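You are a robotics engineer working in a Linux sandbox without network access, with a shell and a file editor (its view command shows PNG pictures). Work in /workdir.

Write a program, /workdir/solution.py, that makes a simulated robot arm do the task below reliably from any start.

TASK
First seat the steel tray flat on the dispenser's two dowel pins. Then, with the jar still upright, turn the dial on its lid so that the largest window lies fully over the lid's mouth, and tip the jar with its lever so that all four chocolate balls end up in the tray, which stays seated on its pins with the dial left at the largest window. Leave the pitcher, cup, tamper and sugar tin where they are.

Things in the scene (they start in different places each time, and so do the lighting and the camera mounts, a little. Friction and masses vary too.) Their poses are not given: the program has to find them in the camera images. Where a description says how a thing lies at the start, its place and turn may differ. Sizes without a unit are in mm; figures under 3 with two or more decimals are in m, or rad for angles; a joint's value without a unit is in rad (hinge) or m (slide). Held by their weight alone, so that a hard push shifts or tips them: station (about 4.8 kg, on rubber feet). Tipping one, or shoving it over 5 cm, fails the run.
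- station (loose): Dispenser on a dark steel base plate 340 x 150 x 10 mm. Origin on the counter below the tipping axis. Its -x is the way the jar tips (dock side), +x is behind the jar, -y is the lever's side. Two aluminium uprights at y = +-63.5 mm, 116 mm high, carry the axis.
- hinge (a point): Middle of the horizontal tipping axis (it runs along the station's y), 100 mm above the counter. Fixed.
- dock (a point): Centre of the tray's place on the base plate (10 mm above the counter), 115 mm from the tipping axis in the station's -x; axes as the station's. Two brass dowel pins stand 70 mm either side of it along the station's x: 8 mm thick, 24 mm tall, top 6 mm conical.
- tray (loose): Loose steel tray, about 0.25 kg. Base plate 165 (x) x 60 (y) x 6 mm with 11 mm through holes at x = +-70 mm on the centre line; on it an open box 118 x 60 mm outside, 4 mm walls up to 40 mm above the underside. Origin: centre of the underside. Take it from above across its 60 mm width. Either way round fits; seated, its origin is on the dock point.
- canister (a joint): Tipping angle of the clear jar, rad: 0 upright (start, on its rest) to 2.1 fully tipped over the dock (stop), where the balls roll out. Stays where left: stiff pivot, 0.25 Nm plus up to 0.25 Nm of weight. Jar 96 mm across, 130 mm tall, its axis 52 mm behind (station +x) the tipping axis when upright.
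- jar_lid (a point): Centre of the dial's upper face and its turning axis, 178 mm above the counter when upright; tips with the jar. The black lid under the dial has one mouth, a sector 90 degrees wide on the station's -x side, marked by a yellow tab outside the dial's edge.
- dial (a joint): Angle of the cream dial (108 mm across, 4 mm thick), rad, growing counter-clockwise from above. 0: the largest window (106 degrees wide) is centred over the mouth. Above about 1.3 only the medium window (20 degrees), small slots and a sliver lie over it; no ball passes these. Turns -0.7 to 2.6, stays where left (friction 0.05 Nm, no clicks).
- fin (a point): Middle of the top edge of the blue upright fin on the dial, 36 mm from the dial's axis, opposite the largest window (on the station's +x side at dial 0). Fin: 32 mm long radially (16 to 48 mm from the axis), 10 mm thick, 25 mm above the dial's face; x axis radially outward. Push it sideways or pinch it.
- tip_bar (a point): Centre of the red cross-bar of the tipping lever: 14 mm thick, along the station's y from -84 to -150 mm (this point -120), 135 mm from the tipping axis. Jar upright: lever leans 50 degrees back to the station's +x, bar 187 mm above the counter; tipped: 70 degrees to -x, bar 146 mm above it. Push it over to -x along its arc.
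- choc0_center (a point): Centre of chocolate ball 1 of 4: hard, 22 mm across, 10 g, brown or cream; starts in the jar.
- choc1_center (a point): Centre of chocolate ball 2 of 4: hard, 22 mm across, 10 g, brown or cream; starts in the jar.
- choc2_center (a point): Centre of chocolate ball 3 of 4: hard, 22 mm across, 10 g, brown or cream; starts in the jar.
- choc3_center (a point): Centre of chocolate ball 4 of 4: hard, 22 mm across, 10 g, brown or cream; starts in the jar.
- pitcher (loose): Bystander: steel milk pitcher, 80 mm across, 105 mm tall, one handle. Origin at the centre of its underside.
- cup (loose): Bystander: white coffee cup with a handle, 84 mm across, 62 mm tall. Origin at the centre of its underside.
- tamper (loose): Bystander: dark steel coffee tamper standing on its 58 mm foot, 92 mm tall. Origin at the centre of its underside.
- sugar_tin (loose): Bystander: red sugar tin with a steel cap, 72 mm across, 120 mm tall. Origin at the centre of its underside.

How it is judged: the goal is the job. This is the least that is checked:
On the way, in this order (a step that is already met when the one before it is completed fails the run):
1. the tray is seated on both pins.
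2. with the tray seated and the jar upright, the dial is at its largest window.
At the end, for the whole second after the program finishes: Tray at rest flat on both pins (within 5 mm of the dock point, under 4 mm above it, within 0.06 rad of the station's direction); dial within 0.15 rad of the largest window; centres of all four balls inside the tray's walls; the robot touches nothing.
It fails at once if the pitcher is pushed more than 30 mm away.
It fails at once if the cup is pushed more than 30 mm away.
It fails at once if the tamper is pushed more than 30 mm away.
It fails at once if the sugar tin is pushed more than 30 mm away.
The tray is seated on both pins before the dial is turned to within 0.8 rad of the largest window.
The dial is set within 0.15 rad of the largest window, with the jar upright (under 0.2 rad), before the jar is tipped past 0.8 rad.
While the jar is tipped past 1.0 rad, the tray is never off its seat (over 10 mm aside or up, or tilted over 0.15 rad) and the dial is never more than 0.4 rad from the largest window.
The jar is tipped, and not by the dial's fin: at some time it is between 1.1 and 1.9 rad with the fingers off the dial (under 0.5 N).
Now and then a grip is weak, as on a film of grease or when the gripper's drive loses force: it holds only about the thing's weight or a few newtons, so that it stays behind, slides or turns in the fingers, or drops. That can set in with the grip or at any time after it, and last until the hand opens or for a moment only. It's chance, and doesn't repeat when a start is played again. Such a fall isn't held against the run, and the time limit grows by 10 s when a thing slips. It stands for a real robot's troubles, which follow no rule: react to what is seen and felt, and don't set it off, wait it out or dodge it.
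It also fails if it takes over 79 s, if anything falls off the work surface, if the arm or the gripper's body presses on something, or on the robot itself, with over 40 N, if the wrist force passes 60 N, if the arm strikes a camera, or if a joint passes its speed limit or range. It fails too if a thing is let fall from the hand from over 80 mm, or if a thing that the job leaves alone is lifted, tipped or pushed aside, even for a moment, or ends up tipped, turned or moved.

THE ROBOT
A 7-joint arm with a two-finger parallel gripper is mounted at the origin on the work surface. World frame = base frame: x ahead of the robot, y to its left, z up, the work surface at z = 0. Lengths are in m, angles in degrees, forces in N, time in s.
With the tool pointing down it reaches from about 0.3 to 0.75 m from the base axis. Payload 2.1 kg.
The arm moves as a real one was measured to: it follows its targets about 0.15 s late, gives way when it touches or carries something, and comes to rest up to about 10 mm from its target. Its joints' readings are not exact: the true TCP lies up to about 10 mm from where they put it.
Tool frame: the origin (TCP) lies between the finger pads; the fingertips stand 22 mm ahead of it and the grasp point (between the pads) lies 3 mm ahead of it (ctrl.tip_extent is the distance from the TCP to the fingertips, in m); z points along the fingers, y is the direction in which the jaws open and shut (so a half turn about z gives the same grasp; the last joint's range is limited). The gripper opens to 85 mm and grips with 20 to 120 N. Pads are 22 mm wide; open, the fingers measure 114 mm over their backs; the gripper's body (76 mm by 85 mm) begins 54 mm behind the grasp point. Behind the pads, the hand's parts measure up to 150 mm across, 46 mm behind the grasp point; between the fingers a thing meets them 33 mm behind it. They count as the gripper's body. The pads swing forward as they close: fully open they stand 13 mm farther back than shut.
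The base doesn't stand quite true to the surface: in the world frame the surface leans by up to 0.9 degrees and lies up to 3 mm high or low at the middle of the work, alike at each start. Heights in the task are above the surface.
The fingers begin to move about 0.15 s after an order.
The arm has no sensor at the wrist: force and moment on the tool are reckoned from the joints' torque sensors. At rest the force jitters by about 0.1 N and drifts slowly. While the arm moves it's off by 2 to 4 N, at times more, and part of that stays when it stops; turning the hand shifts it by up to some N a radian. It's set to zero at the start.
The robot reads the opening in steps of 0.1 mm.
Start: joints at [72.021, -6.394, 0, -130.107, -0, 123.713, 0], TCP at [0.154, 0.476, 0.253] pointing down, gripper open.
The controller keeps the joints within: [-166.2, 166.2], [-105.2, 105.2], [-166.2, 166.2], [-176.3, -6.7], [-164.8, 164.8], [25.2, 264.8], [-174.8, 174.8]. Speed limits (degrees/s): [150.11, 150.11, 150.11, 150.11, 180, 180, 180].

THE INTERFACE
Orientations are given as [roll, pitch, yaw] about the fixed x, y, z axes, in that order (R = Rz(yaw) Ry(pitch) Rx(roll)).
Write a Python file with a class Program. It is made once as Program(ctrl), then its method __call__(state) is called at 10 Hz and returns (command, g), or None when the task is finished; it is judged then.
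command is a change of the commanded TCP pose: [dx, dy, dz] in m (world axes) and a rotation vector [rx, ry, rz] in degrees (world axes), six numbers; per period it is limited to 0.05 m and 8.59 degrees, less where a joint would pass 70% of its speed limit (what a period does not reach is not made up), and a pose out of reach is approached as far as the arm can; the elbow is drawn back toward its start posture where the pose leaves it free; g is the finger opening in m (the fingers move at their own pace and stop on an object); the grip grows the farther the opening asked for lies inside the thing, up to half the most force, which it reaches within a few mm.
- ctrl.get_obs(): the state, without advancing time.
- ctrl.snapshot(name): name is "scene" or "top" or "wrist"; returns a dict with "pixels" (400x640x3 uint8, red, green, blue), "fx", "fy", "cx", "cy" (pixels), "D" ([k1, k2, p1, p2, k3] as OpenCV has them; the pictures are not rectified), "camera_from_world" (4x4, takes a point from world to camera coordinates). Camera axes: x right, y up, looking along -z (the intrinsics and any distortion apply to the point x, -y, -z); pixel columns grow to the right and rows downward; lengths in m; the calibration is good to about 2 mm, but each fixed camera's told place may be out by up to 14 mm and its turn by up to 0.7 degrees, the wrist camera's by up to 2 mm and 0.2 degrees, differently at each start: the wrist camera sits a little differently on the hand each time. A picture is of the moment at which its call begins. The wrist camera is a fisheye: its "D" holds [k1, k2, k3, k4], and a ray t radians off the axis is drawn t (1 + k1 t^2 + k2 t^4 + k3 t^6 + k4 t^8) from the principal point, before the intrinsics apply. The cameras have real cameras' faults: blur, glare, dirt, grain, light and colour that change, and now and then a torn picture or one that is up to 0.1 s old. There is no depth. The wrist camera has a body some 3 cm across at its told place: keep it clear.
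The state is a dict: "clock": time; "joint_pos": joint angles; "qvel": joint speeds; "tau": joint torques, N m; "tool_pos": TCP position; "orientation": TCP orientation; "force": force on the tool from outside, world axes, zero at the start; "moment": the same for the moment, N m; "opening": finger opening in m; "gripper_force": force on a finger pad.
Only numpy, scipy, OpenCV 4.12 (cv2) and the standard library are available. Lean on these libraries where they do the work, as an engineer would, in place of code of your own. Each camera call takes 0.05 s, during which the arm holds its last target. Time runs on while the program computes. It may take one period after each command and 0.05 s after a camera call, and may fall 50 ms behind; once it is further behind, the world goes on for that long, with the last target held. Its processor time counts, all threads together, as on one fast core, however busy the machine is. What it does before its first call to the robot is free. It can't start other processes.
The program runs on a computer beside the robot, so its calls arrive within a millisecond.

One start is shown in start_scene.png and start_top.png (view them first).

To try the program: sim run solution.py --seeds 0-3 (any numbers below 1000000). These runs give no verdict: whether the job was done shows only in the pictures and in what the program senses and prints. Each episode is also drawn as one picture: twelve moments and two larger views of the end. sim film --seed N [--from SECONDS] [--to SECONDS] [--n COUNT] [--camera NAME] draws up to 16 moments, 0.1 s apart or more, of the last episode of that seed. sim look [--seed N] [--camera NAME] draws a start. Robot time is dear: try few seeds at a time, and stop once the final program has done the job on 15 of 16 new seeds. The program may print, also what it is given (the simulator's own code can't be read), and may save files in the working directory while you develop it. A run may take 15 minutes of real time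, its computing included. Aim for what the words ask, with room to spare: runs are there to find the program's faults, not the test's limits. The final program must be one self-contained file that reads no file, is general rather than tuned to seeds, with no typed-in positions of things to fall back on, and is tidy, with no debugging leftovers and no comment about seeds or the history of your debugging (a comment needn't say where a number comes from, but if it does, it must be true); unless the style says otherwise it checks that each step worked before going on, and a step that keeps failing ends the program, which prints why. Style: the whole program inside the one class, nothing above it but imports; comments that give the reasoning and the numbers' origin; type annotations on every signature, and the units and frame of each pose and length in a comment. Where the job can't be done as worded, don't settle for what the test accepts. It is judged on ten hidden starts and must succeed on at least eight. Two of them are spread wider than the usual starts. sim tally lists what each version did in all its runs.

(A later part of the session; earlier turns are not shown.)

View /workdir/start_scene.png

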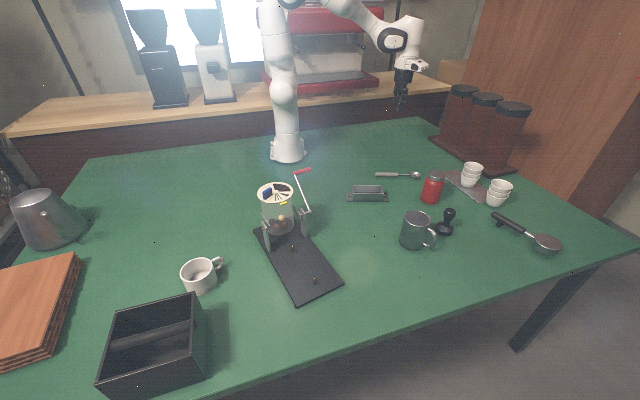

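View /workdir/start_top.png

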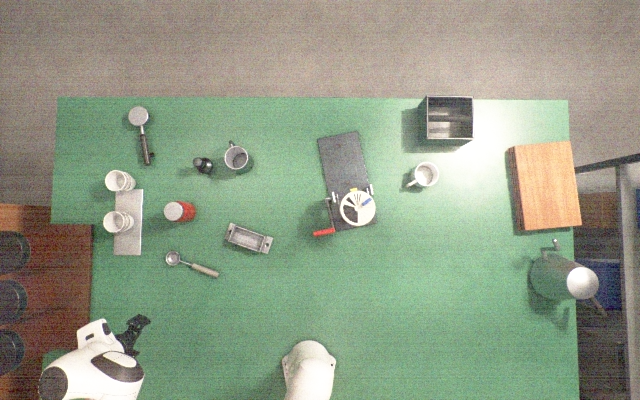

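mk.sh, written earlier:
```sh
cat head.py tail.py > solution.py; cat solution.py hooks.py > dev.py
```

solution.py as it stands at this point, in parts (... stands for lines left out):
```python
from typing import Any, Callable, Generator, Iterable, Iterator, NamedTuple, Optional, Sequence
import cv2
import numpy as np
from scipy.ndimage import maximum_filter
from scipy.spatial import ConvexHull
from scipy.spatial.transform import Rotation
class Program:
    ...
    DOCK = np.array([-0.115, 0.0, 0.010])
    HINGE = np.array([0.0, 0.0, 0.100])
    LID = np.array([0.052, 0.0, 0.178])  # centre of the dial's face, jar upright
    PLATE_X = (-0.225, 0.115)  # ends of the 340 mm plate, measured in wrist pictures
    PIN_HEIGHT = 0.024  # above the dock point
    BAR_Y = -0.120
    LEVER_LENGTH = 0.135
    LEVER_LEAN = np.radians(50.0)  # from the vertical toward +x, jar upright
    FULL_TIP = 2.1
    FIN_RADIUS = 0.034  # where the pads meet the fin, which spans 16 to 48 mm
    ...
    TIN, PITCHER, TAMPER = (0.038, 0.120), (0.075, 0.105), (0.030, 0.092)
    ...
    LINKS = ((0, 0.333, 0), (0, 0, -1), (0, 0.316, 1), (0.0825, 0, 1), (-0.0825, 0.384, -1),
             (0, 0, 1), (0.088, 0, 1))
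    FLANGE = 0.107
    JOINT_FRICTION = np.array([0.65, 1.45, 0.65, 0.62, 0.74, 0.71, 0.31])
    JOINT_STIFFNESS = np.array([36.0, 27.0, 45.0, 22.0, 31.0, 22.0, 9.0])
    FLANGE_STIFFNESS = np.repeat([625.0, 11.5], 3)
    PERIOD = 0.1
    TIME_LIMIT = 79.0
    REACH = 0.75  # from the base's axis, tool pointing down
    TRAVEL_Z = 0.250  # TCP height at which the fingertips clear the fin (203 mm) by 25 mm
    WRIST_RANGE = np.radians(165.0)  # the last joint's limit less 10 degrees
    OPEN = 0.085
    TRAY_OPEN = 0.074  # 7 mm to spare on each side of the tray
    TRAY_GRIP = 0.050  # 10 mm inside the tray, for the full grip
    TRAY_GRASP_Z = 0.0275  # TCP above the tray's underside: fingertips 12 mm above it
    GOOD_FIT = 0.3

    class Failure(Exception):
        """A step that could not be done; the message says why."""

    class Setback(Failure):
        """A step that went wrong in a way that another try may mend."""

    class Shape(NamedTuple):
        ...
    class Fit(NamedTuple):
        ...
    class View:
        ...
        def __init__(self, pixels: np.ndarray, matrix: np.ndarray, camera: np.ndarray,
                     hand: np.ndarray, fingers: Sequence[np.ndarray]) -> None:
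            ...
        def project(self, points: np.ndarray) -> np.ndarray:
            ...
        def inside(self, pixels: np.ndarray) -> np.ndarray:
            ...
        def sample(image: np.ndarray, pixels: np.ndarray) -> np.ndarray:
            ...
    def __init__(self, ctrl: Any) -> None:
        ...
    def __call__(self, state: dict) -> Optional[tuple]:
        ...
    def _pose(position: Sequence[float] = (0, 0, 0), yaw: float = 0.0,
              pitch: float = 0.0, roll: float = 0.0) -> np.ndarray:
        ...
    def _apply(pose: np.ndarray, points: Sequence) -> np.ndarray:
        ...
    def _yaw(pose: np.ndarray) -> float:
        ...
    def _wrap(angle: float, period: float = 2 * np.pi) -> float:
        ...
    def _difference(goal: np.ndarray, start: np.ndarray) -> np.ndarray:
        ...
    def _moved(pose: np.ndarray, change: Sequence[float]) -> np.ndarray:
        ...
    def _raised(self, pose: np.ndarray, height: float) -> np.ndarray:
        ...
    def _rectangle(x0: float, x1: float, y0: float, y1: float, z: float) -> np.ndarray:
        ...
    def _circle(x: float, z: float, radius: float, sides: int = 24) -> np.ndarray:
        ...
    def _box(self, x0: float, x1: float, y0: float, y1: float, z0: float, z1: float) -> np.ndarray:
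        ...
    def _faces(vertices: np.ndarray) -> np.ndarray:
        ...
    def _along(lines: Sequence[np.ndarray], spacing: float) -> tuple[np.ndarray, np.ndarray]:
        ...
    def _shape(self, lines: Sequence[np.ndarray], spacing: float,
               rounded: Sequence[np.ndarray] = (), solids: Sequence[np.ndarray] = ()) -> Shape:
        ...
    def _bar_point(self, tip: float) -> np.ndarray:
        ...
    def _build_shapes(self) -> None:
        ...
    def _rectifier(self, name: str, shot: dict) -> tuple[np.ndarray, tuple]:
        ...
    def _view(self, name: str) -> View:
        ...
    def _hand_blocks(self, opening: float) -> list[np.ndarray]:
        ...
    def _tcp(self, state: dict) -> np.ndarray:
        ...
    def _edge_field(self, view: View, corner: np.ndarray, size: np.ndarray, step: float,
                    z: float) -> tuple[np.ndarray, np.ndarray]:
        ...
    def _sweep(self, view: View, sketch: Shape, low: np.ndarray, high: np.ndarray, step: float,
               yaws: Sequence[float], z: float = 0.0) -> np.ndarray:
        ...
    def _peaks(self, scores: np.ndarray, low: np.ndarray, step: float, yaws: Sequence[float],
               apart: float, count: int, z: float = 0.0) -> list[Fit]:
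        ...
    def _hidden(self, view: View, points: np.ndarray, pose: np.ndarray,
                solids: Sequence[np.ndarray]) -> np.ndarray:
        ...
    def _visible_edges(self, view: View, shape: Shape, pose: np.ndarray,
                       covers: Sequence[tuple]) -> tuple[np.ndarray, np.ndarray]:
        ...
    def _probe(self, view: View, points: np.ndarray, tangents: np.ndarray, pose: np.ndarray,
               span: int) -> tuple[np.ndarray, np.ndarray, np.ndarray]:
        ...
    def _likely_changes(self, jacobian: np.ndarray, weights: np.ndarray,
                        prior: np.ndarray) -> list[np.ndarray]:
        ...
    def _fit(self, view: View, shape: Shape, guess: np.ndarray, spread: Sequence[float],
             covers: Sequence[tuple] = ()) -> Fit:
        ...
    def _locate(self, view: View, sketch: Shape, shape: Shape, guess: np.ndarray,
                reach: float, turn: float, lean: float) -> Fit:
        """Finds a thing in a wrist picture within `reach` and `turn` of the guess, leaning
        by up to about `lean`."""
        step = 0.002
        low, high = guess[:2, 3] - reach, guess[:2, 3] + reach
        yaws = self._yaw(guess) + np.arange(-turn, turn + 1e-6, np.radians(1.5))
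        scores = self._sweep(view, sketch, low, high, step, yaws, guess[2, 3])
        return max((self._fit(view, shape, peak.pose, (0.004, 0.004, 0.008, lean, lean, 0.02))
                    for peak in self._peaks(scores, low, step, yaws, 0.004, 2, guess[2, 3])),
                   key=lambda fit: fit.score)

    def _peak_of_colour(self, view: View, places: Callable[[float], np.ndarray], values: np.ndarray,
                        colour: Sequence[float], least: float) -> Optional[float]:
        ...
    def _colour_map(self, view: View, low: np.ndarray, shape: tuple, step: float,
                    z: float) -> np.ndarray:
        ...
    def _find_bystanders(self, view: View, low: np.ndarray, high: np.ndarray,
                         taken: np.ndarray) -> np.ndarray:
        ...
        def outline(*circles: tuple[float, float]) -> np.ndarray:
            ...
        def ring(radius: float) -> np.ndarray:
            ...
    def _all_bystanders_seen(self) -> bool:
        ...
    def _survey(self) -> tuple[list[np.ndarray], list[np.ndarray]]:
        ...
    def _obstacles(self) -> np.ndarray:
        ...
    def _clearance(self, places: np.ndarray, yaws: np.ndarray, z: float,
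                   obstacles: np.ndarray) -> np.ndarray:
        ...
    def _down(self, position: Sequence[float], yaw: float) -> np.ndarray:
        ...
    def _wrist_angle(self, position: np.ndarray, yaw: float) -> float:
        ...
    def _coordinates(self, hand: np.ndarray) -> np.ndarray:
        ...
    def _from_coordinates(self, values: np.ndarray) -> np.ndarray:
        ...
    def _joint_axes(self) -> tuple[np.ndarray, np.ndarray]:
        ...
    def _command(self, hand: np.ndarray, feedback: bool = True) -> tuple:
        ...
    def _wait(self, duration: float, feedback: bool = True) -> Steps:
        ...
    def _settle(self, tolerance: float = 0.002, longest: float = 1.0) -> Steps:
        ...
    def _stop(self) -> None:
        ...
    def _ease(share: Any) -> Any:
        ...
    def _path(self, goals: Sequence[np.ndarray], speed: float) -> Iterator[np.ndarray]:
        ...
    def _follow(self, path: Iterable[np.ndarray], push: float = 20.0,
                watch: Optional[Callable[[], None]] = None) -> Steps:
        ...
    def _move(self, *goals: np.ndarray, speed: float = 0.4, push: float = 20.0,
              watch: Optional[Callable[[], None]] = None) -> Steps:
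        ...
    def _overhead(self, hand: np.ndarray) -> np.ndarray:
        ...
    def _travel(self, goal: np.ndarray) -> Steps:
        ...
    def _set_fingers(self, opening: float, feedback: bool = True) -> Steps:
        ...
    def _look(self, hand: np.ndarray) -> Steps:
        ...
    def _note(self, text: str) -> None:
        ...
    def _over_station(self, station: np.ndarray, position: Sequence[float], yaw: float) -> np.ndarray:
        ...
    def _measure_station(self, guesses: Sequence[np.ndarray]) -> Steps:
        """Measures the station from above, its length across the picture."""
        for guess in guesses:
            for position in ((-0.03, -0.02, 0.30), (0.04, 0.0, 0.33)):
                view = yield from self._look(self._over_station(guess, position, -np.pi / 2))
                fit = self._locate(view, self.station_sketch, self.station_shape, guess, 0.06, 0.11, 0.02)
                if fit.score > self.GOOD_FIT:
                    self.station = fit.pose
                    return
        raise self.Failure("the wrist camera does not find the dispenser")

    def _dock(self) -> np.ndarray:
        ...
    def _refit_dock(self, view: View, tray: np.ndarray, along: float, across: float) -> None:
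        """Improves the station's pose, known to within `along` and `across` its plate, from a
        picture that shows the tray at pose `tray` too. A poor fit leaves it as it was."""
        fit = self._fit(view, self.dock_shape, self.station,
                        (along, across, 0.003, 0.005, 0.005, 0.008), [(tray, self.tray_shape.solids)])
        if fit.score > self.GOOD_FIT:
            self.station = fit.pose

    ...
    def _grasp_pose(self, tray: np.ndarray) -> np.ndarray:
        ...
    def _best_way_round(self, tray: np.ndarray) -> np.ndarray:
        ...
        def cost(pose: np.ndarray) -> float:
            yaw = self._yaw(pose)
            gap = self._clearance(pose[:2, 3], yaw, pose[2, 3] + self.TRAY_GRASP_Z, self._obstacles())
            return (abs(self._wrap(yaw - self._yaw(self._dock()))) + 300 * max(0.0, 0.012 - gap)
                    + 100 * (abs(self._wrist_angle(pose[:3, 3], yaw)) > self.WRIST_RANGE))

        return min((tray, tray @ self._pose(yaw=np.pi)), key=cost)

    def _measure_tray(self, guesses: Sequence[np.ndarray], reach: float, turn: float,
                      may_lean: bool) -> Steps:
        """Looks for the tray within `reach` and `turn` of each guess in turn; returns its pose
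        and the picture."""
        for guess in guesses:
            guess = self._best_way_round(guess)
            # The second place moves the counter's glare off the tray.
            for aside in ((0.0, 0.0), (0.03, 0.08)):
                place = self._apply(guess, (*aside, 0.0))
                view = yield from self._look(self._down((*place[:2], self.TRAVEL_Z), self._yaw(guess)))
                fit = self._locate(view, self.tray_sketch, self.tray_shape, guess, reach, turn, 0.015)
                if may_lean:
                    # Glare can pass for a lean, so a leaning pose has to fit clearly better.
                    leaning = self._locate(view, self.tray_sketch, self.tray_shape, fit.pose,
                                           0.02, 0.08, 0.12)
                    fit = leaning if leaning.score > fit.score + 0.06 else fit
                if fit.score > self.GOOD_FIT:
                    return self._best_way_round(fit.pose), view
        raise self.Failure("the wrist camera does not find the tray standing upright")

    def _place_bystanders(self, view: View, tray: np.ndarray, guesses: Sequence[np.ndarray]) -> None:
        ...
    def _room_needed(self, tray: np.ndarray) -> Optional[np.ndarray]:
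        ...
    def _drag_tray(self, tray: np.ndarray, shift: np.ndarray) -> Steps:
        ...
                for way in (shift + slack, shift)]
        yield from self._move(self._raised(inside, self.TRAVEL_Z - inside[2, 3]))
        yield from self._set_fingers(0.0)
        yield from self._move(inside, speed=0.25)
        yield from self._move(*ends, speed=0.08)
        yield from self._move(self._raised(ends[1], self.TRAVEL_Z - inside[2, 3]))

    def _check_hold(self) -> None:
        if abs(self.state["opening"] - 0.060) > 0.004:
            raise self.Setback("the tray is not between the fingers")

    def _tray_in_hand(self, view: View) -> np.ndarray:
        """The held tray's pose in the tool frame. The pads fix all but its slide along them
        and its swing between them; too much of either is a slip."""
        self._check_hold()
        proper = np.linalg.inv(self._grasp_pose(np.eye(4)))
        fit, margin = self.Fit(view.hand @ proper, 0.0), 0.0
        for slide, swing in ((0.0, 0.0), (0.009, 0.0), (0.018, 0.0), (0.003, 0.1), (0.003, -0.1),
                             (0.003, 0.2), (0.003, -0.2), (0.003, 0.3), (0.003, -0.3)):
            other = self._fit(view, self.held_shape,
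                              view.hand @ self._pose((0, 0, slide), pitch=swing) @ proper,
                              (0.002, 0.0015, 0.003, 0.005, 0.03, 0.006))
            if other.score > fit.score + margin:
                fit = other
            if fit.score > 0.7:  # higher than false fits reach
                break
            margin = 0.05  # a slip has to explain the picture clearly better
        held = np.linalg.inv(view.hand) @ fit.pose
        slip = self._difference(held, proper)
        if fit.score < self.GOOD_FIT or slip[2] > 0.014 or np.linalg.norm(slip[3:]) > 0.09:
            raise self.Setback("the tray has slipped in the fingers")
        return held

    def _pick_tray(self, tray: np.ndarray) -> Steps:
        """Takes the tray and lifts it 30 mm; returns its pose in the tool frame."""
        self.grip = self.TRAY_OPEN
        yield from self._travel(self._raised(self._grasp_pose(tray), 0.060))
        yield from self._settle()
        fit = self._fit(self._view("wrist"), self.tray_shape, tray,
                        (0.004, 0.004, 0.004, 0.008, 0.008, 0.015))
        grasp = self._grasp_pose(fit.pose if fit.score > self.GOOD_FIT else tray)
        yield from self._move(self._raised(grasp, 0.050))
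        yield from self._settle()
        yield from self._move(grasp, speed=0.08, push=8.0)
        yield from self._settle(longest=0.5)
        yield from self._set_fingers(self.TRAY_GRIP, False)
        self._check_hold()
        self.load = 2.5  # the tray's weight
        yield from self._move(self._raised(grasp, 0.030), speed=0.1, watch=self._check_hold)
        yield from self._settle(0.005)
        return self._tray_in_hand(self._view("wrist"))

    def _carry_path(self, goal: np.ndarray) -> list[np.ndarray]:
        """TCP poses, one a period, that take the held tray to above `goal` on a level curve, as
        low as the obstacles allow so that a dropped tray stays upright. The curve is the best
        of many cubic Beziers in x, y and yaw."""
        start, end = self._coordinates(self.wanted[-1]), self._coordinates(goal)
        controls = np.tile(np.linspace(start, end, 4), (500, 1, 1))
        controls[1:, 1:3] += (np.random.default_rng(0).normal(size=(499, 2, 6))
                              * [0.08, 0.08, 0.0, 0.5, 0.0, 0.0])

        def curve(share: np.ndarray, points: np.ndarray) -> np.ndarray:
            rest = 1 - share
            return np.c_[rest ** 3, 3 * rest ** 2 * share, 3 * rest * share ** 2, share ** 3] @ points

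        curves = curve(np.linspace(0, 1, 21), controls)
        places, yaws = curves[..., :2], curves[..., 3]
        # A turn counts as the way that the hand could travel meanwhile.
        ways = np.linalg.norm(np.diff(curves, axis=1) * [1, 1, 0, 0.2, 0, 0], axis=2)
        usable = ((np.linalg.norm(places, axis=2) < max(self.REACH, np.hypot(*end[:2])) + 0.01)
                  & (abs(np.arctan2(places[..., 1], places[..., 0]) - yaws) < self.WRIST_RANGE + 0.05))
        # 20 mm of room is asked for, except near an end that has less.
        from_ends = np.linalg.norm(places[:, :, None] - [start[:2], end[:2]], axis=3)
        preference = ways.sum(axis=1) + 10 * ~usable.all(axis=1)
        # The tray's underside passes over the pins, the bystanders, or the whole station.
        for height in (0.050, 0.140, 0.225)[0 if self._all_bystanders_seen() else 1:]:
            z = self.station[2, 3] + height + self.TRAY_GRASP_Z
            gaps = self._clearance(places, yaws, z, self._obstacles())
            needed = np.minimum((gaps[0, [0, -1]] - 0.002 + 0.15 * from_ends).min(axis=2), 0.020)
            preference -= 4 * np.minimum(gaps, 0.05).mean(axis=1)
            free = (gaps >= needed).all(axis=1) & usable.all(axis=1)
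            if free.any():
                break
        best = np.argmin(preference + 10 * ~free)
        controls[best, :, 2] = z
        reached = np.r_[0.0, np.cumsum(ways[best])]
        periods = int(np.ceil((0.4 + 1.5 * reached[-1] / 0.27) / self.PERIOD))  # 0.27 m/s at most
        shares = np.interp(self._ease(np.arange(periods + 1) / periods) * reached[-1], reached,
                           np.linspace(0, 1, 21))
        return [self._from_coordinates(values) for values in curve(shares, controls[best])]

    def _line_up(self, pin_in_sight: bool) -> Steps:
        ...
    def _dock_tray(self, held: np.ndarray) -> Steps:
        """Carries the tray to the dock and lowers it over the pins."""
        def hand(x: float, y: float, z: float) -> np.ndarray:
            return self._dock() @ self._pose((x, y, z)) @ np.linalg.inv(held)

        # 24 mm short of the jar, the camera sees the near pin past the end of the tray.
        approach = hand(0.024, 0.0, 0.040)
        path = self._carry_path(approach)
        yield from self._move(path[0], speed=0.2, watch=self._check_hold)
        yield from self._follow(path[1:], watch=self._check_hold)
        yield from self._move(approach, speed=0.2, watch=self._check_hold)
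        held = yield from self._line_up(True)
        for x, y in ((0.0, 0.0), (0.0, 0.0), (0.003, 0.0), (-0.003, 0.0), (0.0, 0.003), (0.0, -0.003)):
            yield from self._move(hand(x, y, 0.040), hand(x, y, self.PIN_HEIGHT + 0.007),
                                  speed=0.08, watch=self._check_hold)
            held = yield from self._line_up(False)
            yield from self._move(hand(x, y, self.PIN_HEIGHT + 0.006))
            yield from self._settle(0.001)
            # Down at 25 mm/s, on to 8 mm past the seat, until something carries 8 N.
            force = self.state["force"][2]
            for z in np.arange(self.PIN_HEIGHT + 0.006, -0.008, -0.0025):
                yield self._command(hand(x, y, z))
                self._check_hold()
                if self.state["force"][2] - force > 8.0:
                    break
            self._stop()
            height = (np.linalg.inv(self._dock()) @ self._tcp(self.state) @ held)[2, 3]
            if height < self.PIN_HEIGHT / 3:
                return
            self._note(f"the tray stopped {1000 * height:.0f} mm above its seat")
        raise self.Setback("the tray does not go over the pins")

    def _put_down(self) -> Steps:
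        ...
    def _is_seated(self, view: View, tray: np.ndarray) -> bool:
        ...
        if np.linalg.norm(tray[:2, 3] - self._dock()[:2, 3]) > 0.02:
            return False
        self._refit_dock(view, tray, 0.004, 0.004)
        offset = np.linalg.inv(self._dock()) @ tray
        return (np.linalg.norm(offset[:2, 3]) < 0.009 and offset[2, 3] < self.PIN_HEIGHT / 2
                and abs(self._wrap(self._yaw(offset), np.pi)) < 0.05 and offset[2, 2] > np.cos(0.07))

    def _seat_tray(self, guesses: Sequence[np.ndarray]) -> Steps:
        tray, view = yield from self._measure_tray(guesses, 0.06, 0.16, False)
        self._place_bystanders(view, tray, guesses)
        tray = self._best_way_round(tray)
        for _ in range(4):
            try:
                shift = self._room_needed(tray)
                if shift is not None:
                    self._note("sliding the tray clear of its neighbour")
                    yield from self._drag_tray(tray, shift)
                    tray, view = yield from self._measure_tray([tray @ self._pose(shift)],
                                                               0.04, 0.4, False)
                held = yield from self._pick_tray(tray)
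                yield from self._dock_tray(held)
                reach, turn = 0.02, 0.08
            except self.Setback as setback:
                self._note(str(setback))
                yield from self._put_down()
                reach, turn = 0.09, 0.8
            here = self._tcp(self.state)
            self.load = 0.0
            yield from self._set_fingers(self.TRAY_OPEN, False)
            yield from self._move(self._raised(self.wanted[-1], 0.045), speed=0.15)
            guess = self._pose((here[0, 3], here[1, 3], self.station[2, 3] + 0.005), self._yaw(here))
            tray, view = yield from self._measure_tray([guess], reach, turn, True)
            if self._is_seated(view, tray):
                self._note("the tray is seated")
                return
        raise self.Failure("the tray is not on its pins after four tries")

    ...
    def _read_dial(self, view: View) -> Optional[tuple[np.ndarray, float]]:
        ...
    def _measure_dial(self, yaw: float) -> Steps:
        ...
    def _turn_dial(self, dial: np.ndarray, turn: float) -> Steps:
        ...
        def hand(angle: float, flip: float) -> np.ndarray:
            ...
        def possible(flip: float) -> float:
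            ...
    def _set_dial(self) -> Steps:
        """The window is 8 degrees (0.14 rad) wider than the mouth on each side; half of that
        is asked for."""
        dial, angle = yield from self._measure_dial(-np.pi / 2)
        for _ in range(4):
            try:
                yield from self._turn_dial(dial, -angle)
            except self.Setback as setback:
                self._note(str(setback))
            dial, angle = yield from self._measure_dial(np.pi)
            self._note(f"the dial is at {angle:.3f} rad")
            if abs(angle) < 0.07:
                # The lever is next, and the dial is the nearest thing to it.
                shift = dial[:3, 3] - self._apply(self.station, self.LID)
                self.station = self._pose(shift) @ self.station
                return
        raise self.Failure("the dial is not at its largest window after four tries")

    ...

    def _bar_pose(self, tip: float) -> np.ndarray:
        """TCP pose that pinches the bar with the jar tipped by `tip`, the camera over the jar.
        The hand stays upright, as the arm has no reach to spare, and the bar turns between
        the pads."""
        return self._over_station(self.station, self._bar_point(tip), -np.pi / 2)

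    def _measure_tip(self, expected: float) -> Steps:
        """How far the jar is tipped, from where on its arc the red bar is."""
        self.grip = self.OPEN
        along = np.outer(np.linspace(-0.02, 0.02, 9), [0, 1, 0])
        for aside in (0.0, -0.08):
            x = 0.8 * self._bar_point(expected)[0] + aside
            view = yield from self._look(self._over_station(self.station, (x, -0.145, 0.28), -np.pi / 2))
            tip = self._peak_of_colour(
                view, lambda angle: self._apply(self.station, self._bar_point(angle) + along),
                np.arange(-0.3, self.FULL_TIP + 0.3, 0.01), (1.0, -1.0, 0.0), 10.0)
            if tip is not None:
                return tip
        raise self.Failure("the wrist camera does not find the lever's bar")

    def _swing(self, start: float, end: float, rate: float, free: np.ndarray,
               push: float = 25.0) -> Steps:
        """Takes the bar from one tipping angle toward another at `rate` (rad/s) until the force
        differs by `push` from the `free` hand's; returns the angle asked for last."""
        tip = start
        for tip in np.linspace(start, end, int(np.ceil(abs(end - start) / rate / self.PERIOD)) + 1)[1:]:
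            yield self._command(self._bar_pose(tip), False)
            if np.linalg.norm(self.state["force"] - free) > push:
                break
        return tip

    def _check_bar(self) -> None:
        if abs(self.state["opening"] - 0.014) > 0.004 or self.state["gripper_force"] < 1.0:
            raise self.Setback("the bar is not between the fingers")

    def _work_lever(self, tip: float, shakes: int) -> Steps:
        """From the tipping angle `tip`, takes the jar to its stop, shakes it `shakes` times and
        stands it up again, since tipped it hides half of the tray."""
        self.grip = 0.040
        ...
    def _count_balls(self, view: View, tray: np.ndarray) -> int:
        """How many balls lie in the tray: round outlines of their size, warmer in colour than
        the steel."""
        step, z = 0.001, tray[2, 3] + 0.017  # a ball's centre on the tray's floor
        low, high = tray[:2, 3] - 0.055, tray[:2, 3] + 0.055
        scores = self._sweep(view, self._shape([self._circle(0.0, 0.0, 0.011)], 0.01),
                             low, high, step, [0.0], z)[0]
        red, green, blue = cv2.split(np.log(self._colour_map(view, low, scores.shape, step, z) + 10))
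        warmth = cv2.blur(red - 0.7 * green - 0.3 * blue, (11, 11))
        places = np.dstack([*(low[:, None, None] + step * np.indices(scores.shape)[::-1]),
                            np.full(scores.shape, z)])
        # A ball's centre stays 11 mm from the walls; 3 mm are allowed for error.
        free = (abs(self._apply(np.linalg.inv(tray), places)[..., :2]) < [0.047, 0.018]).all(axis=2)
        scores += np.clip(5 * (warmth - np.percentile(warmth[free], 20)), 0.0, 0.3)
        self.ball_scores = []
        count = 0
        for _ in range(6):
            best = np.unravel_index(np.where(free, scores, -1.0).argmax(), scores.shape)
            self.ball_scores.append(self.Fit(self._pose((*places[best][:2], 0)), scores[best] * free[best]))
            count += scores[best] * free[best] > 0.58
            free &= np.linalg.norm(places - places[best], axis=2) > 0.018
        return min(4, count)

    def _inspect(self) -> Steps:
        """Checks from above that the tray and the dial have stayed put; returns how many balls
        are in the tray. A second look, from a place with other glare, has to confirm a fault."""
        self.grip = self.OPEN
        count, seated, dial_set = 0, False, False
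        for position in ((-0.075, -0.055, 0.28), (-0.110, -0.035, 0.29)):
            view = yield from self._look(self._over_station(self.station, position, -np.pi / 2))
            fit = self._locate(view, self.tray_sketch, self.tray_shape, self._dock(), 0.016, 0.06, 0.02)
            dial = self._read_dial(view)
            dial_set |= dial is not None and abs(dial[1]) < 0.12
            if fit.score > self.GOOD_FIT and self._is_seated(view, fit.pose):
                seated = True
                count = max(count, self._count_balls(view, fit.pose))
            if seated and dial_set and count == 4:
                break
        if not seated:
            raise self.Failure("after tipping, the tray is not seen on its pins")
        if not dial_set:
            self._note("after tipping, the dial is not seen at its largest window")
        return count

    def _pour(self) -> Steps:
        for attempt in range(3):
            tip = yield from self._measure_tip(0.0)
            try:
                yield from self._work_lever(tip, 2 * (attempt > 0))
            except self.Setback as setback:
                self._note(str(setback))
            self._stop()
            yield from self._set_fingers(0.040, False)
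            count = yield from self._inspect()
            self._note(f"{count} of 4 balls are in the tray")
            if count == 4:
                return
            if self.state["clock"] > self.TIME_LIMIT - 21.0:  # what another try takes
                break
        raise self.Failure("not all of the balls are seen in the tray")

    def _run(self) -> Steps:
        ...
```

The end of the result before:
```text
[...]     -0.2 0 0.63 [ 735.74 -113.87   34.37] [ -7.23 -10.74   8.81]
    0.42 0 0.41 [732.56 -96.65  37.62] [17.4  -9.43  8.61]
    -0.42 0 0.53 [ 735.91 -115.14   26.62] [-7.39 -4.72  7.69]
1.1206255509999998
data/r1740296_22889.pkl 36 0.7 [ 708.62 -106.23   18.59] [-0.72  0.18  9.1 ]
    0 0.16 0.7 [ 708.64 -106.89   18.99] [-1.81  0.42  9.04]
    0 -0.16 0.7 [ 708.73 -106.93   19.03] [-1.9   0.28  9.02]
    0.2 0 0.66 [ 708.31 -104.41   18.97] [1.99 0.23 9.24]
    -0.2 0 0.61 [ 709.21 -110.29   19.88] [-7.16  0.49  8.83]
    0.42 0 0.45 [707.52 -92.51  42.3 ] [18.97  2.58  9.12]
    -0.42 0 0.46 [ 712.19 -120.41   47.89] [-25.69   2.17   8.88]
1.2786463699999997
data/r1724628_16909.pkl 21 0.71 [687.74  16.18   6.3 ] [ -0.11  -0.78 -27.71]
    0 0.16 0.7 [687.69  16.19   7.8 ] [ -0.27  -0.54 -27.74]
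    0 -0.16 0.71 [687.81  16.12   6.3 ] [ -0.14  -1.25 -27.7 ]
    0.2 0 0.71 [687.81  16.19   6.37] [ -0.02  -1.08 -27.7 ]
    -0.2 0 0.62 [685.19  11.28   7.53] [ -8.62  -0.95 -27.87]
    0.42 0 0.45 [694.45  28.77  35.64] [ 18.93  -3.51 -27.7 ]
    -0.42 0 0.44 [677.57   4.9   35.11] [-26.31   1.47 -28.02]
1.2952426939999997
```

```bash
cd /workdir && python3 - <<'E'
s=open('tail.py').read()
def rep(a,b):
    global s
    assert s.count(a)==1,a
    s=s.replace(a,b)
rep('''    def _measure_tray(self, guesses''','''    def _allow_for_lean(self, view: View, level: Fit) -> Fit:
        """The fit of a tray that may have come to rest on a pin, given its `level` fit. That fit
        has the rim on the right line of sight, so each lean is tried about the rim."""
        eye = view.camera[:3, 3]
        sight = self._apply(level.pose, (0, 0, 0.040)) - eye
        fits = []
        # A pin under an end pitches the tray by 0.16 rad; one under a side rolls it by more.
        for pitch, roll, rim_height in ((0.16, 0.0, 0.063), (0.0, 0.2, 0.056), (0.0, 0.42, 0.068)):
            rim = eye + sight * (self.station[2, 3] + rim_height - eye[2]) / sight[2]
            for side in (-1, 1):
                guess = (self._pose(rim, self._yaw(level.pose), side * pitch, side * roll)
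                         @ self._pose((0, 0, -0.040)))
                fits.append(self._fit(view, self.tray_shape, guess,
                                      (0.005, 0.005, 0.010, 0.1, 0.1, 0.04)))
        # Glare can pass for a lean, so a leaning pose has to fit clearly better.
        leaning = max(fits, key=lambda fit: fit.score)
        return leaning if leaning.score > level.score + 0.06 else level

    def _measure_tray(self, guesses''')
rep('''                if may_lean:
                    # Glare can pass for a lean, so a leaning pose has to fit clearly better.
                    leaning = self._locate(view, self.tray_sketch, self.tray_shape, fit.pose,
                                           0.02, 0.08, 0.12)
                    fit = leaning if leaning.score > fit.score + 0.06 else fit
''','''                if may_lean and fit.score < self.SURE_FIT:
                    fit = self._allow_for_lean(view, fit)
''')
rep("guess, reach, turn, 0.015)","guess, reach, turn)")
rep("guess, 0.06, 0.11, 0.02)","guess, 0.06, 0.11)")
rep("0.016, 0.06, 0.02)","0.016, 0.06)")
rep("if fit.score > 0.7:  # higher than false fits reach","if fit.score > self.SURE_FIT:")
rep('''self._travel(self._raised(self._grasp_pose(tray), 0.060))''','''self._travel(self._grasp_pose(tray) @ self._pose((0, 0, -0.060)))''')
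rep('''self._move(self._raised(grasp, 0.050))''','''self._move(grasp @ self._pose((0, 0, -0.050)))''')
rep('''        controls = np.tile(''','''        start[4:] = end[4:]  # a tray that was taken leaning is levelled first
        controls = np.tile(''')
rep('''        self.ball_scores = []
        count = 0
        for _ in range(6):
            best = np.unravel_index(np.where(free, scores, -1.0).argmax(), scores.shape)
            self.ball_scores.append(self.Fit(self._pose((*places[best][:2], 0)), scores[best] * free[best]))
            count += scores[best] * free[best] > 0.58
            free &= np.linalg.norm(places - places[best], axis=2) > 0.018
        return min(4, count)
''','''        for count in range(4):
            best = np.unravel_index(np.where(free, scores, -1.0).argmax(), scores.shape)
            # In trial pictures balls scored from 0.54 up, and the bare steel up to 0.46.
            if not free[best] or scores[best] < 0.52:
                return count
            free &= np.linalg.norm(places - places[best], axis=2) > 0.018  # balls do not overlap
        return 4
''')
open('tail.py','w').write(s)
s=open('head.py').read()
rep("    GOOD_FIT = 0.3\n","    GOOD_FIT = 0.3  # least score of a fit that is acted on\n    SURE_FIT = 0.7  # score above which no better fit is looked for\n")
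rep('''                reach: float, turn: float, lean: float) -> Fit:
        """Finds a thing in a wrist picture within `reach` and `turn` of the guess, leaning
        by up to about `lean`."""''','''                reach: float, turn: float) -> Fit:
        """Finds a level thing in a wrist picture within `reach` and `turn` of the guess."""''')
rep("        step = 0.002\n","        step, lean = 0.002, 0.018  # the counter leans by up to 0.016 rad\n")
open('head.py','w').write(s)
E
sh mk.sh; awk 'length>100{print FILENAME": "FNR": "length}' solution.py; python3 -m pyflakes solution.py; diff dev.py drop_b.py | tail -30; head -5 oa.txt ob.txt
```

```text
solution.py: 301: 102
solution.py: 328: 101
solution.py: 417: 103
solution.py: 481: 102
solution.py: 557: 104
solution.py: 572: 109
solution.py: 781: 102
solution.py: 804: 102
solution.py: 819: 102
solution.py: 852: 103
solution.py: 860: 101
solution.py: 864: 102
solution.py: 877: 103
solution.py: 955: 102
solution.py: 962: 103
solution.py: 1013: 103
solution.py: 1052: 101
solution.py: 1077: 101
solution.py: 1092: 103
solution.py: 1122: 103
solution.py: 1177: 105
solution.py: 1190: 104
solution.py: 1232: 101
>         self.ball_scores = []
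>         count = 0
>         for _ in range(6):
1241,1245c1227,1230
<             # In trial pictures balls scored from 0.54 up, and the bare steel up to 0.46.
<             if not free[best] or scores[best] < 0.52:
<                 return count
<             free &= np.linalg.norm(places - places[best], axis=2) > 0.018  # balls do not overlap
<         return 4
---
>             self.ball_scores.append(self.Fit(self._pose((*places[best][:2], 0)), scores[best] * free[best]))
>             count += scores[best] * free[best] > 0.58
>             free &= np.linalg.norm(places - places[best], axis=2) > 0.018
>         return min(4, count)
1254c1239
<             fit = self._locate(view, self.tray_sketch, self.tray_shape, self._dock(), 0.016, 0.06)
---
>             fit = self._locate(view, self.tray_sketch, self.tray_shape, self._dock(), 0.016, 0.06, 0.02)
1330a1316,1326
> 
> _Dev=Program
> class Program(_Dev):
>     dropped=False
>     def __call__(s,st):
>         if not s.dropped and s.load>0:
>             d=np.linalg.inv(s._dock())@np.r_[st['tool_pos'],1]
>             if {'a':abs(d[1])<.2,'b':abs(d[1])<.085,'c':abs(d[1])<.006}['b']: s.dropped=True; s.grip=0.067; print('  DROP',st['clock'],d)
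>         return super().__call__(st)
>     def _set_dial(s):
>         raise s.Failure('test over'); yield
==> oa.txt <==
seed 4: ran (33.58 s, 1.48 s of it while the program computed)
  peaks (forces smoothed over 0.04 s; joint_speed as a share of its limit): {'wrist_N': 13.02, 'joint_speed': 0.52}
  printed:
    data/r1724628_16909.pkl
      by [[512, 489, 38], [599, -408, 75], [674, 396, 75], [836, 579, 75], [731, 261, 30], [806, -552, 30]]

==> ob.txt <==
seed 6: ran (50.03 s, 1.97 s of it while the program computed)
  peaks (forces smoothed over 0.04 s; joint_speed as a share of its limit): {'wrist_N': 14.56, 'joint_speed': 0.64}
  printed:
    data/r1730150_19517.pkl
      by [[497, 498, 38], [833, 579, 75], [647, -447, 75], [740, 252, 75], [629, 381, 30], [824, -567, 30]]
```

```bash
cd /workdir && awk 'length>100{print FNR": "$0; getline; print "      +"$0}' solution.py
```

```text
301:         return self.View(pixels, matrix, camera, hand, [self._apply(hand, block) for block in blocks])
      +
328:         image = cv2.GaussianBlur(cv2.warpPerspective(view.channels, *warp, flags=flags), (0, 0), 0.7)
      +        valid = cv2.erode(cv2.warpPerspective(view.valid.astype(np.uint8), *warp, flags=flags),
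417:         motion = np.stack([view.project(world + 1e-5 * axis) - pixels for axis in np.eye(3)], 2) / 1e-5
      +        along = np.einsum("nij,nj->ni", motion, tangents @ pose[:3, :3].T)
481:                 jacobian, places, weights = self._probe(view, points, tangents, pose, int(2.5 * blur))
      +                weights = weights * np.exp(-0.5 * (places / blur) ** 2)
557:             places = [peak.pose[:2, 3] for peak in self._peaks(scores[None], low, step, [0.0], 0.05, 16)
      +                      if peak.score > least
572:         low, high, step = np.array([0.2, -0.6]), np.array([0.88, 0.6]), 0.004  # within and just beyond reach
      +        candidates = []
781:     def _over_station(self, station: np.ndarray, position: Sequence[float], yaw: float) -> np.ndarray:
      +        """Downward TCP pose from a position and a yaw in the frame of a station."""
804:                         (along, across, 0.003, 0.005, 0.005, 0.008), [(tray, self.tray_shape.solids)])
      +        if fit.score > self.GOOD_FIT:
819:             gap = self._clearance(pose[:2, 3], yaw, pose[2, 3] + self.TRAY_GRASP_Z, self._obstacles())
      +            return (abs(self._wrap(yaw - self._yaw(self._dock()))) + 300 * max(0.0, 0.012 - gap)
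852:                 view = yield from self._look(self._down((*place[:2], self.TRAVEL_Z), self._yaw(guess)))
      +                fit = self._locate(view, self.tray_sketch, self.tray_shape, guess, reach, turn)
860:     def _place_bystanders(self, view: View, tray: np.ndarray, guesses: Sequence[np.ndarray]) -> None:
      +        """Corrects the top camera's bystanders by its error at the tray, and replaces them with
864:         self.bystanders[:, :2] += min((place - guess[:2, 3] for guess in guesses), key=np.linalg.norm)
      +        near = self._find_bystanders(view, place - 0.21, place + 0.21,
877:         gaps = self._clearance(self._apply(tray, shifts)[:, :2], np.full(len(shifts), self._yaw(tray)),
      +                               self.TRAY_GRASP_Z, self._obstacles())
955:             return np.c_[rest ** 3, 3 * rest ** 2 * share, 3 * rest * share ** 2, share ** 3] @ points
      +
962:                   & (abs(np.arctan2(places[..., 1], places[..., 0]) - yaws) < self.WRIST_RANGE + 0.05))
      +        # 20 mm of room is asked for, except near an end that has less.
1013:         for x, y in ((0.0, 0.0), (0.0, 0.0), (0.003, 0.0), (-0.003, 0.0), (0.0, 0.003), (0.0, -0.003)):
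      +            yield from self._move(hand(x, y, 0.040), hand(x, y, self.PIN_HEIGHT + 0.007),
1052:                 and abs(self._wrap(self._yaw(offset), np.pi)) < 0.05 and offset[2, 2] > np.cos(0.07))
      +
1077:             guess = self._pose((here[0, 3], here[1, 3], self.station[2, 3] + 0.005), self._yaw(here))
      +            tray, view = yield from self._measure_tray([guess], reach, turn, True)
1092:         rough = self._peak_of_colour(view, lambda angle: self._apply(lid @ self._pose(yaw=angle), fin),
      +                                      np.arange(-0.7, 2.6, 0.02), (-1.0, 0.0, 1.0), 10.0)
1122:             return dial @ self._pose(yaw=angle) @ self._pose((self.FIN_RADIUS, 0, z), flip, roll=np.pi)
      +
1177:             view = yield from self._look(self._over_station(self.station, (x, -0.145, 0.28), -np.pi / 2))
      +            tip = self._peak_of_colour(
1190:         for tip in np.linspace(start, end, int(np.ceil(abs(end - start) / rate / self.PERIOD)) + 1)[1:]:
      +            yield self._command(self._bar_pose(tip), False)
1232:         red, green, blue = cv2.split(np.log(self._colour_map(view, low, scores.shape, step, z) + 10))
      +        warmth = cv2.blur(red - 0.7 * green - 0.3 * blue, (11, 11))
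```

```bash
cd /workdir && python3 - <<'E'
F={n:open(n).read() for n in ('head.py','tail.py')}
def rep(a,b):
    h=[n for n in F if a in F[n]]
    assert len(h)==1 and F[h[0]].count(a)==1,a
    F[h[0]]=F[h[0]].replace(a,b)
rep('''        return self.View(pixels, matrix, camera, hand, [self._apply(hand, block) for block in blocks])''',
'''        fingers = [self._apply(hand, block) for block in blocks]
        return self.View(pixels, matrix, camera, hand, fingers)''')
rep('''        image = cv2.GaussianBlur(cv2.warpPerspective(view.channels, *warp, flags=flags), (0, 0), 0.7)''',
'''        image = cv2.warpPerspective(view.channels, *warp, flags=flags)
        image = cv2.GaussianBlur(image, (0, 0), 0.7)''')
rep('''        motion = np.stack([view.project(world + 1e-5 * axis) - pixels for axis in np.eye(3)], 2) / 1e-5''',
'''        motion = np.dstack([view.project(world + 1e-5 * axis) - pixels for axis in np.eye(3)])
        motion /= 1e-5''')
rep('''                jacobian, places, weights = self._probe(view, points, tangents, pose, int(2.5 * blur))''',
'''                span = int(2.5 * blur)
                jacobian, places, weights = self._probe(view, points, tangents, pose, span)''')
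rep('''            places = [peak.pose[:2, 3] for peak in self._peaks(scores[None], low, step, [0.0], 0.05, 16)
                      if peak.score > least
''','''            peaks = self._peaks(scores[None], low, step, [0.0], 0.05, 16)
            places = [peak.pose[:2, 3] for peak in peaks if peak.score > least
''')
rep('''        low, high, step = np.array([0.2, -0.6]), np.array([0.88, 0.6]), 0.004  # within and just beyond reach''',
'''        # World corners of the whole counter ahead of the robot, to just beyond its reach.
        low, high, step = np.array([0.2, -0.6]), np.array([0.88, 0.6]), 0.004''')
rep('''    def _over_station(self, station: np.ndarray, position: Sequence[float], yaw: float) -> np.ndarray:''',
'''    def _over_station(self, station: np.ndarray, position: Sequence[float],
                      yaw: float) -> np.ndarray:''')
rep('''        fit = self._fit(view, self.dock_shape, self.station,
                        (along, across, 0.003, 0.005, 0.005, 0.008), [(tray, self.tray_shape.solids)])''',
'''        spread = (along, across, 0.003, 0.005, 0.005, 0.008)
        fit = self._fit(view, self.dock_shape, self.station, spread,
                        [(tray, self.tray_shape.solids)])''')
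rep('''            gap = self._clearance(pose[:2, 3], yaw, pose[2, 3] + self.TRAY_GRASP_Z, self._obstacles())''',
'''            gap = self._clearance(pose[:2, 3], yaw, pose[2, 3] + self.TRAY_GRASP_Z,
                                  self._obstacles())''')
rep('''                view = yield from self._look(self._down((*place[:2], self.TRAVEL_Z), self._yaw(guess)))''',
'''                hand = self._down((*place[:2], self.TRAVEL_Z), self._yaw(guess))
                view = yield from self._look(hand)''')
rep('''    def _place_bystanders(self, view: View, tray: np.ndarray, guesses: Sequence[np.ndarray]) -> None:''',
'''    def _place_bystanders(self, view: View, tray: np.ndarray,
                          guesses: Sequence[np.ndarray]) -> None:''')
rep('''        self.bystanders[:, :2] += min((place - guess[:2, 3] for guess in guesses), key=np.linalg.norm)''',
'''        errors = [place - guess[:2, 3] for guess in guesses]
        self.bystanders[:, :2] += min(errors, key=np.linalg.norm)''')
rep('''        gaps = self._clearance(self._apply(tray, shifts)[:, :2], np.full(len(shifts), self._yaw(tray)),
                               self.TRAY_GRASP_Z, self._obstacles())''',
'''        places, yaws = self._apply(tray, shifts)[:, :2], np.full(len(shifts), self._yaw(tray))
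        gaps = self._clearance(places, yaws, self.TRAY_GRASP_Z, self._obstacles())''')
rep('''            return np.c_[rest ** 3, 3 * rest ** 2 * share, 3 * rest * share ** 2, share ** 3] @ points''',
'''            basis = np.c_[rest ** 3, 3 * rest ** 2 * share, 3 * rest * share ** 2, share ** 3]
            return basis @ points''')
rep('''        usable = ((np.linalg.norm(places, axis=2) < max(self.REACH, np.hypot(*end[:2])) + 0.01)
                  & (abs(np.arctan2(places[..., 1], places[..., 0]) - yaws) < self.WRIST_RANGE + 0.05))''',
'''        wrist_angles = np.arctan2(places[..., 1], places[..., 0]) - yaws
        usable = ((np.linalg.norm(places, axis=2) < max(self.REACH, np.hypot(*end[:2])) + 0.01)
                  & (abs(wrist_angles) < self.WRIST_RANGE + 0.05))''')
rep('''        for x, y in ((0.0, 0.0), (0.0, 0.0), (0.003, 0.0), (-0.003, 0.0), (0.0, 0.003), (0.0, -0.003)):''',
'''        # Two tries on the measured dock, then one 3 mm to each side: a hole catches a pin's
        # tip within 4 mm.
        for x, y in 0.003 * np.array([[0, 0], [0, 0], [1, 0], [-1, 0], [0, 1], [0, -1]]):''')
rep('''                and abs(self._wrap(self._yaw(offset), np.pi)) < 0.05 and offset[2, 2] > np.cos(0.07))''',
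'''                and abs(self._wrap(self._yaw(offset), np.pi)) < 0.05
                and offset[2, 2] > np.cos(0.07))''')
rep('''            guess = self._pose((here[0, 3], here[1, 3], self.station[2, 3] + 0.005), self._yaw(here))''',
'''            guess = self._pose((*here[:2, 3], self.station[2, 3] + 0.005), self._yaw(here))''')
rep('''        rough = self._peak_of_colour(view, lambda angle: self._apply(lid @ self._pose(yaw=angle), fin),
                                      np.arange(-0.7, 2.6, 0.02), (-1.0, 0.0, 1.0), 10.0)''',
'''        rough = self._peak_of_colour(
            view, lambda angle: self._apply(lid @ self._pose(yaw=angle), fin),
            np.arange(-0.7, 2.6, 0.02), (-1.0, 0.0, 1.0), 10.0)''')
rep('''            return dial @ self._pose(yaw=angle) @ self._pose((self.FIN_RADIUS, 0, z), flip, roll=np.pi)''',
'''            on_fin = self._pose((self.FIN_RADIUS, 0, z), flip, roll=np.pi)
            return dial @ self._pose(yaw=angle) @ on_fin''')
rep('''            x = 0.8 * self._bar_point(expected)[0] + aside
            view = yield from self._look(self._over_station(self.station, (x, -0.145, 0.28), -np.pi / 2))''',
'''            position = (0.8 * self._bar_point(0.0)[0] + aside, -0.145, 0.28)
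            view = yield from self._look(self._over_station(self.station, position, -np.pi / 2))''')
rep("def _measure_tip(self, expected: float)","def _measure_tip(self)")
rep("self._measure_tip(0.0)","self._measure_tip()")
rep('''        tip = start
        for tip in np.linspace(start, end, int(np.ceil(abs(end - start) / rate / self.PERIOD)) + 1)[1:]:''',
'''        tip, periods = start, int(np.ceil(abs(end - start) / rate / self.PERIOD))
        for tip in np.linspace(start, end, periods + 1)[1:]:''')
rep('''        red, green, blue = cv2.split(np.log(self._colour_map(view, low, scores.shape, step, z) + 10))''',
'''        colours = self._colour_map(view, low, scores.shape, step, z)
        red, green, blue = cv2.split(np.log(colours + 10))''')
rep('''            self._note("after tipping, the dial is not seen at its largest window")''',
'''            raise self.Failure("after tipping, the dial is not seen at its largest window")''')
rep('''            # In trial pictures balls scored from 0.54 up, and the bare steel up to 0.46.
''','''            # From the inspecting places, balls measured 0.54 and up, and bare steel up to 0.46.
''')
rep('''    def _seat_tray(self, guesses: Sequence[np.ndarray]) -> Steps:
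''','''    def _seat_tray(self, guesses: Sequence[np.ndarray]) -> Steps:
        """Puts the tray on its pins, taking it up again from wherever a setback leaves it."""
''')
rep('''    def _pour(self) -> Steps:
''','''    def _pour(self) -> Steps:
        """Tips the jar until all four balls are seen in the tray, shaking it on later tries."""
''')
rep('''    def _check_hold(self) -> None:
''','''    def _check_hold(self) -> None:
        """The fingers must stand at the tray's 60 mm width."""
''')
rep('''    def _check_bar(self) -> None:
''','''    def _check_bar(self) -> None:
        """The fingers must stand at the bar's 14 mm thickness, and press on it."""
''')
rep('''        """The window is 8 degrees (0.14 rad) wider than the mouth on each side; half of that
        is asked for."""''','''        """Turns the dial to 0. The window is 8 degrees (0.14 rad) wider than the mouth on each
        side; an error of half that is accepted."""''')
rep('''        """Carries the tray to the dock and lowers it over the pins."""
        def hand(x: float, y: float, z: float) -> np.ndarray:
''','''        """Carries the tray, `held` at that pose in the tool frame, to the dock and lowers it
        over the pins."""
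        def hand(x: float, y: float, z: float) -> np.ndarray:
            """TCP pose that puts the tray at this position in the frame of the seated tray."""
''')
rep("# World corners of the whole counter ahead of the robot, to just beyond its reach.","# World corners of the area searched: all that lies ahead, to just beyond reach.")
for n in F: open(n,'w').write(F[n])
E
sh mk.sh; awk 'length>100' solution.py
python3 - <<'E'
import ast,re
src=open('/workdir/solution.py').read(); t=ast.parse(src)
for n in ast.walk(t):
    if isinstance(n,ast.FunctionDef):
        if n.returns is None or any(a.annotation is None and a.arg!='self' for a in n.args.args+([n.args.vararg] if n.args.vararg else [])): print('ann',n.name)
        if len(re.findall(r'\b'+n.name+r'\b',src))<2: print('unused',n.name)
for c in set(re.findall(r'\b[A-Z_]{3,}\b',src))|{'Iterable','Iterator','Callable','Any'}:
    if len(re.findall(r'\b'+c+r'\b',src))<2: print('once',c)
E
(cat dev.py; tail -11 drop_b.py) > drop_b2.py; sim run drop_b2.py --seeds 6 | grep -v '^ *$' | tail -60
```

```text
unused __call__
once RGBA
       13.6 [18] held_shape 0.33 [455.6 239.2  38.6] [-0.53 -7.71 -0.21]
       13.6 [18] held_shape 0.60 [450.  241.3  32.4] [-0.46  4.16 -0.37]
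       13.6 [18] held_shape 0.24 [460.7 240.1  40. ] [ -0.39 -16.56  -0.29]
       13.6 [18] held_shape 0.32 [447.4 238.5  37. ] [-0.45 17.88 -0.3 ]
      carry z 0.087 37 True
      DROP 17.1 [0.03807177 0.06796449 0.06861086 1.        ]
     17.3 s: the tray is not between the fingers
       20.5 [21] tray_shape 0.40 [ 762.7 -150.3    3.6] [ -0.28  -0.54 -10.06]
       20.5 [21] tray_shape 0.34 [ 790.8 -156.4   -7. ] [  0.21  -0.13 -10.44]
       20.5 [21] tray_shape 0.44 [ 762.2 -153.5    6.5] [ -5.42  -0.39 -10.21]
       20.5 [21] tray_shape 0.34 [ 751.5 -151.1    6.8] [ -4.82  11.15 -11.15]
       20.5 [21] tray_shape 0.45 [ 762.1 -153.7    6.1] [ -5.7   -1.36 -10.03]
       20.5 [21] tray_shape 0.33 [ 763.8 -142.3   14.4] [ 11.58  -2.56 -10.04]
       20.5 [21] tray_shape 0.54 [ 758.6 -168.7   34.7] [-29.12  -0.36 -10.24]
       20.5 [21] tray_shape 0.30 [ 764.5 -135.8   24.8] [ 23.76  -2.41 -10.19]
       22.8 [24] tray_shape 0.44 [ 760.7 -162.    35.6] [-29.31  -0.03 -10.05]
       26.4 [27] held_shape 0.67 [ 760.4 -158.9   66.2] [-29.54  -0.65  -9.37]
       26.4 [27] held_shape 0.66 [ 760.2 -159.4   65.3] [-29.52   0.15  -9.83]
       26.4 [27] held_shape 0.45 [ 755.3 -173.2   49.1] [-29.63   1.94 -10.5 ]
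       26.4 [27] held_shape 0.67 [ 760.4 -158.8   66.4] [-29.53  -0.79  -9.28]
       26.4 [27] held_shape 0.60 [ 759.6 -160.8   62.6] [-29.51   3.11 -11.55]
       26.4 [27] held_shape 0.30 [ 766.9 -159.1   66. ] [-29.72  -8.68  -5.47]
       26.4 [27] held_shape 0.49 [ 758.5 -162.6   59. ] [-29.7    6.44 -13.46]
       26.4 [27] held_shape 0.31 [ 774.3 -168.7   61.9] [-30.84 -16.69  -0.01]
       26.4 [27] held_shape 0.35 [ 757.1 -161.4   66.8] [-30.64  15.05 -18.41]
      carry z 0.087 8 True
       28.6 [30] held_shape 0.63 [ 741.5 -189.4   59.4] [-1.42 -0.12 -3.52]
       28.6 [30] held_shape 0.64 [ 741.5 -189.4   58.5] [-1.4   0.78 -3.5 ]
       28.6 [30] held_shape 0.46 [ 740.2 -191.8   50.1] [-1.08  1.98 -3.67]
       28.6 [30] held_shape 0.65 [ 741.6 -189.3   59.8] [-1.41 -0.48 -3.44]
       28.6 [30] held_shape 0.64 [ 741.4 -189.4   58.4] [-1.39  0.9  -3.5 ]
       28.6 [30] held_shape 0.28 [ 746.1 -192.3   57.8] [-1.47 -6.86 -3.28]
       28.6 [30] held_shape 0.54 [ 740.8 -189.3   53.5] [-1.43  5.58 -3.56]
       28.6 [30] held_shape 0.29 [ 756.  -195.2   54.1] [ -1.4  -19.86  -3.04]
       28.6 [30] held_shape 0.31 [ 738.2 -191.8   55.5] [-1.43 17.9  -3.86]
       28.6 [30] dock_shape 0.41 [ 604.3 -178.1    6.3] [  1.74   0.13 176.4 ]
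       28.6 [30] dock_shape 0.47 [ 605.8 -178.2    6.2] [  1.78   0.13 176.38]
       30.5 [33] held_shape 0.66 [ 718.  -183.3   47.6] [-1.68  0.52 -3.56]
       30.5 [33] held_shape 0.65 [ 718.  -183.3   47.3] [-1.67  0.68 -3.55]
       30.5 [33] held_shape 0.46 [ 714.9 -188.5   25.8] [-1.71  2.69 -3.32]
       30.5 [33] held_shape 0.67 [ 718.1 -183.2   48.6] [-1.68 -0.54 -3.45]
       30.5 [33] held_shape 0.66 [ 717.9 -183.3   47.2] [-1.67  0.78 -3.54]
       30.5 [33] held_shape 0.30 [ 724.7 -182.9   48.9] [-1.59 -9.78 -3.92]
       30.5 [33] held_shape 0.55 [ 717.4 -183.3   42.8] [-1.64  5.27 -3.67]
       30.5 [33] held_shape 0.30 [ 732.9 -189.2   42.5] [ -1.69 -18.8   -3.04]
       30.5 [33] held_shape 0.32 [ 714.5 -185.8   44.4] [-1.7  18.45 -4.02]
       30.5 [33] dock_shape 0.58 [ 605.8 -177.4    6.4] [  1.78   0.13 176.47]
       35.5 [36] tray_shape 0.58 [ 720.1 -190.1   20.6] [-1.08 -0.15 -3.97]
       35.5 [36] tray_shape 0.56 [ 720.1 -190.1   20.6] [-1.07 -0.1  -3.96]
       35.5 [36] tray_shape 0.58 [ 720.1 -190.6   21.6] [-1.91  0.13 -4.04]
       35.5 [36] tray_shape 0.59 [ 720.  -190.4   21. ] [-1.61  0.01 -4.02]
       35.5 [36] tray_shape 0.52 [ 720.  -191.1   20.8] [-2.64 -0.23 -4.06]
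       35.5 [36] tray_shape 0.51 [ 720.3 -188.1   20.8] [ 1.91 -0.21 -3.74]
       35.5 [36] tray_shape 0.46 [ 719.8 -193.6   22.6] [-11.     0.43  -4.79]
       35.5 [36] tray_shape 0.33 [ 722.2 -176.2   46.7] [19.   -2.37 -3.94]
       35.5 [36] dock_shape 0.51 [ 606.7 -182.9    7. ] [  1.82   0.2  176.23]
     35.5 s: the tray is seated
     35.5 s: stopping: test over
seed 6 drawn, picture: /workdir/pics/film_20_6.png
1 run
```

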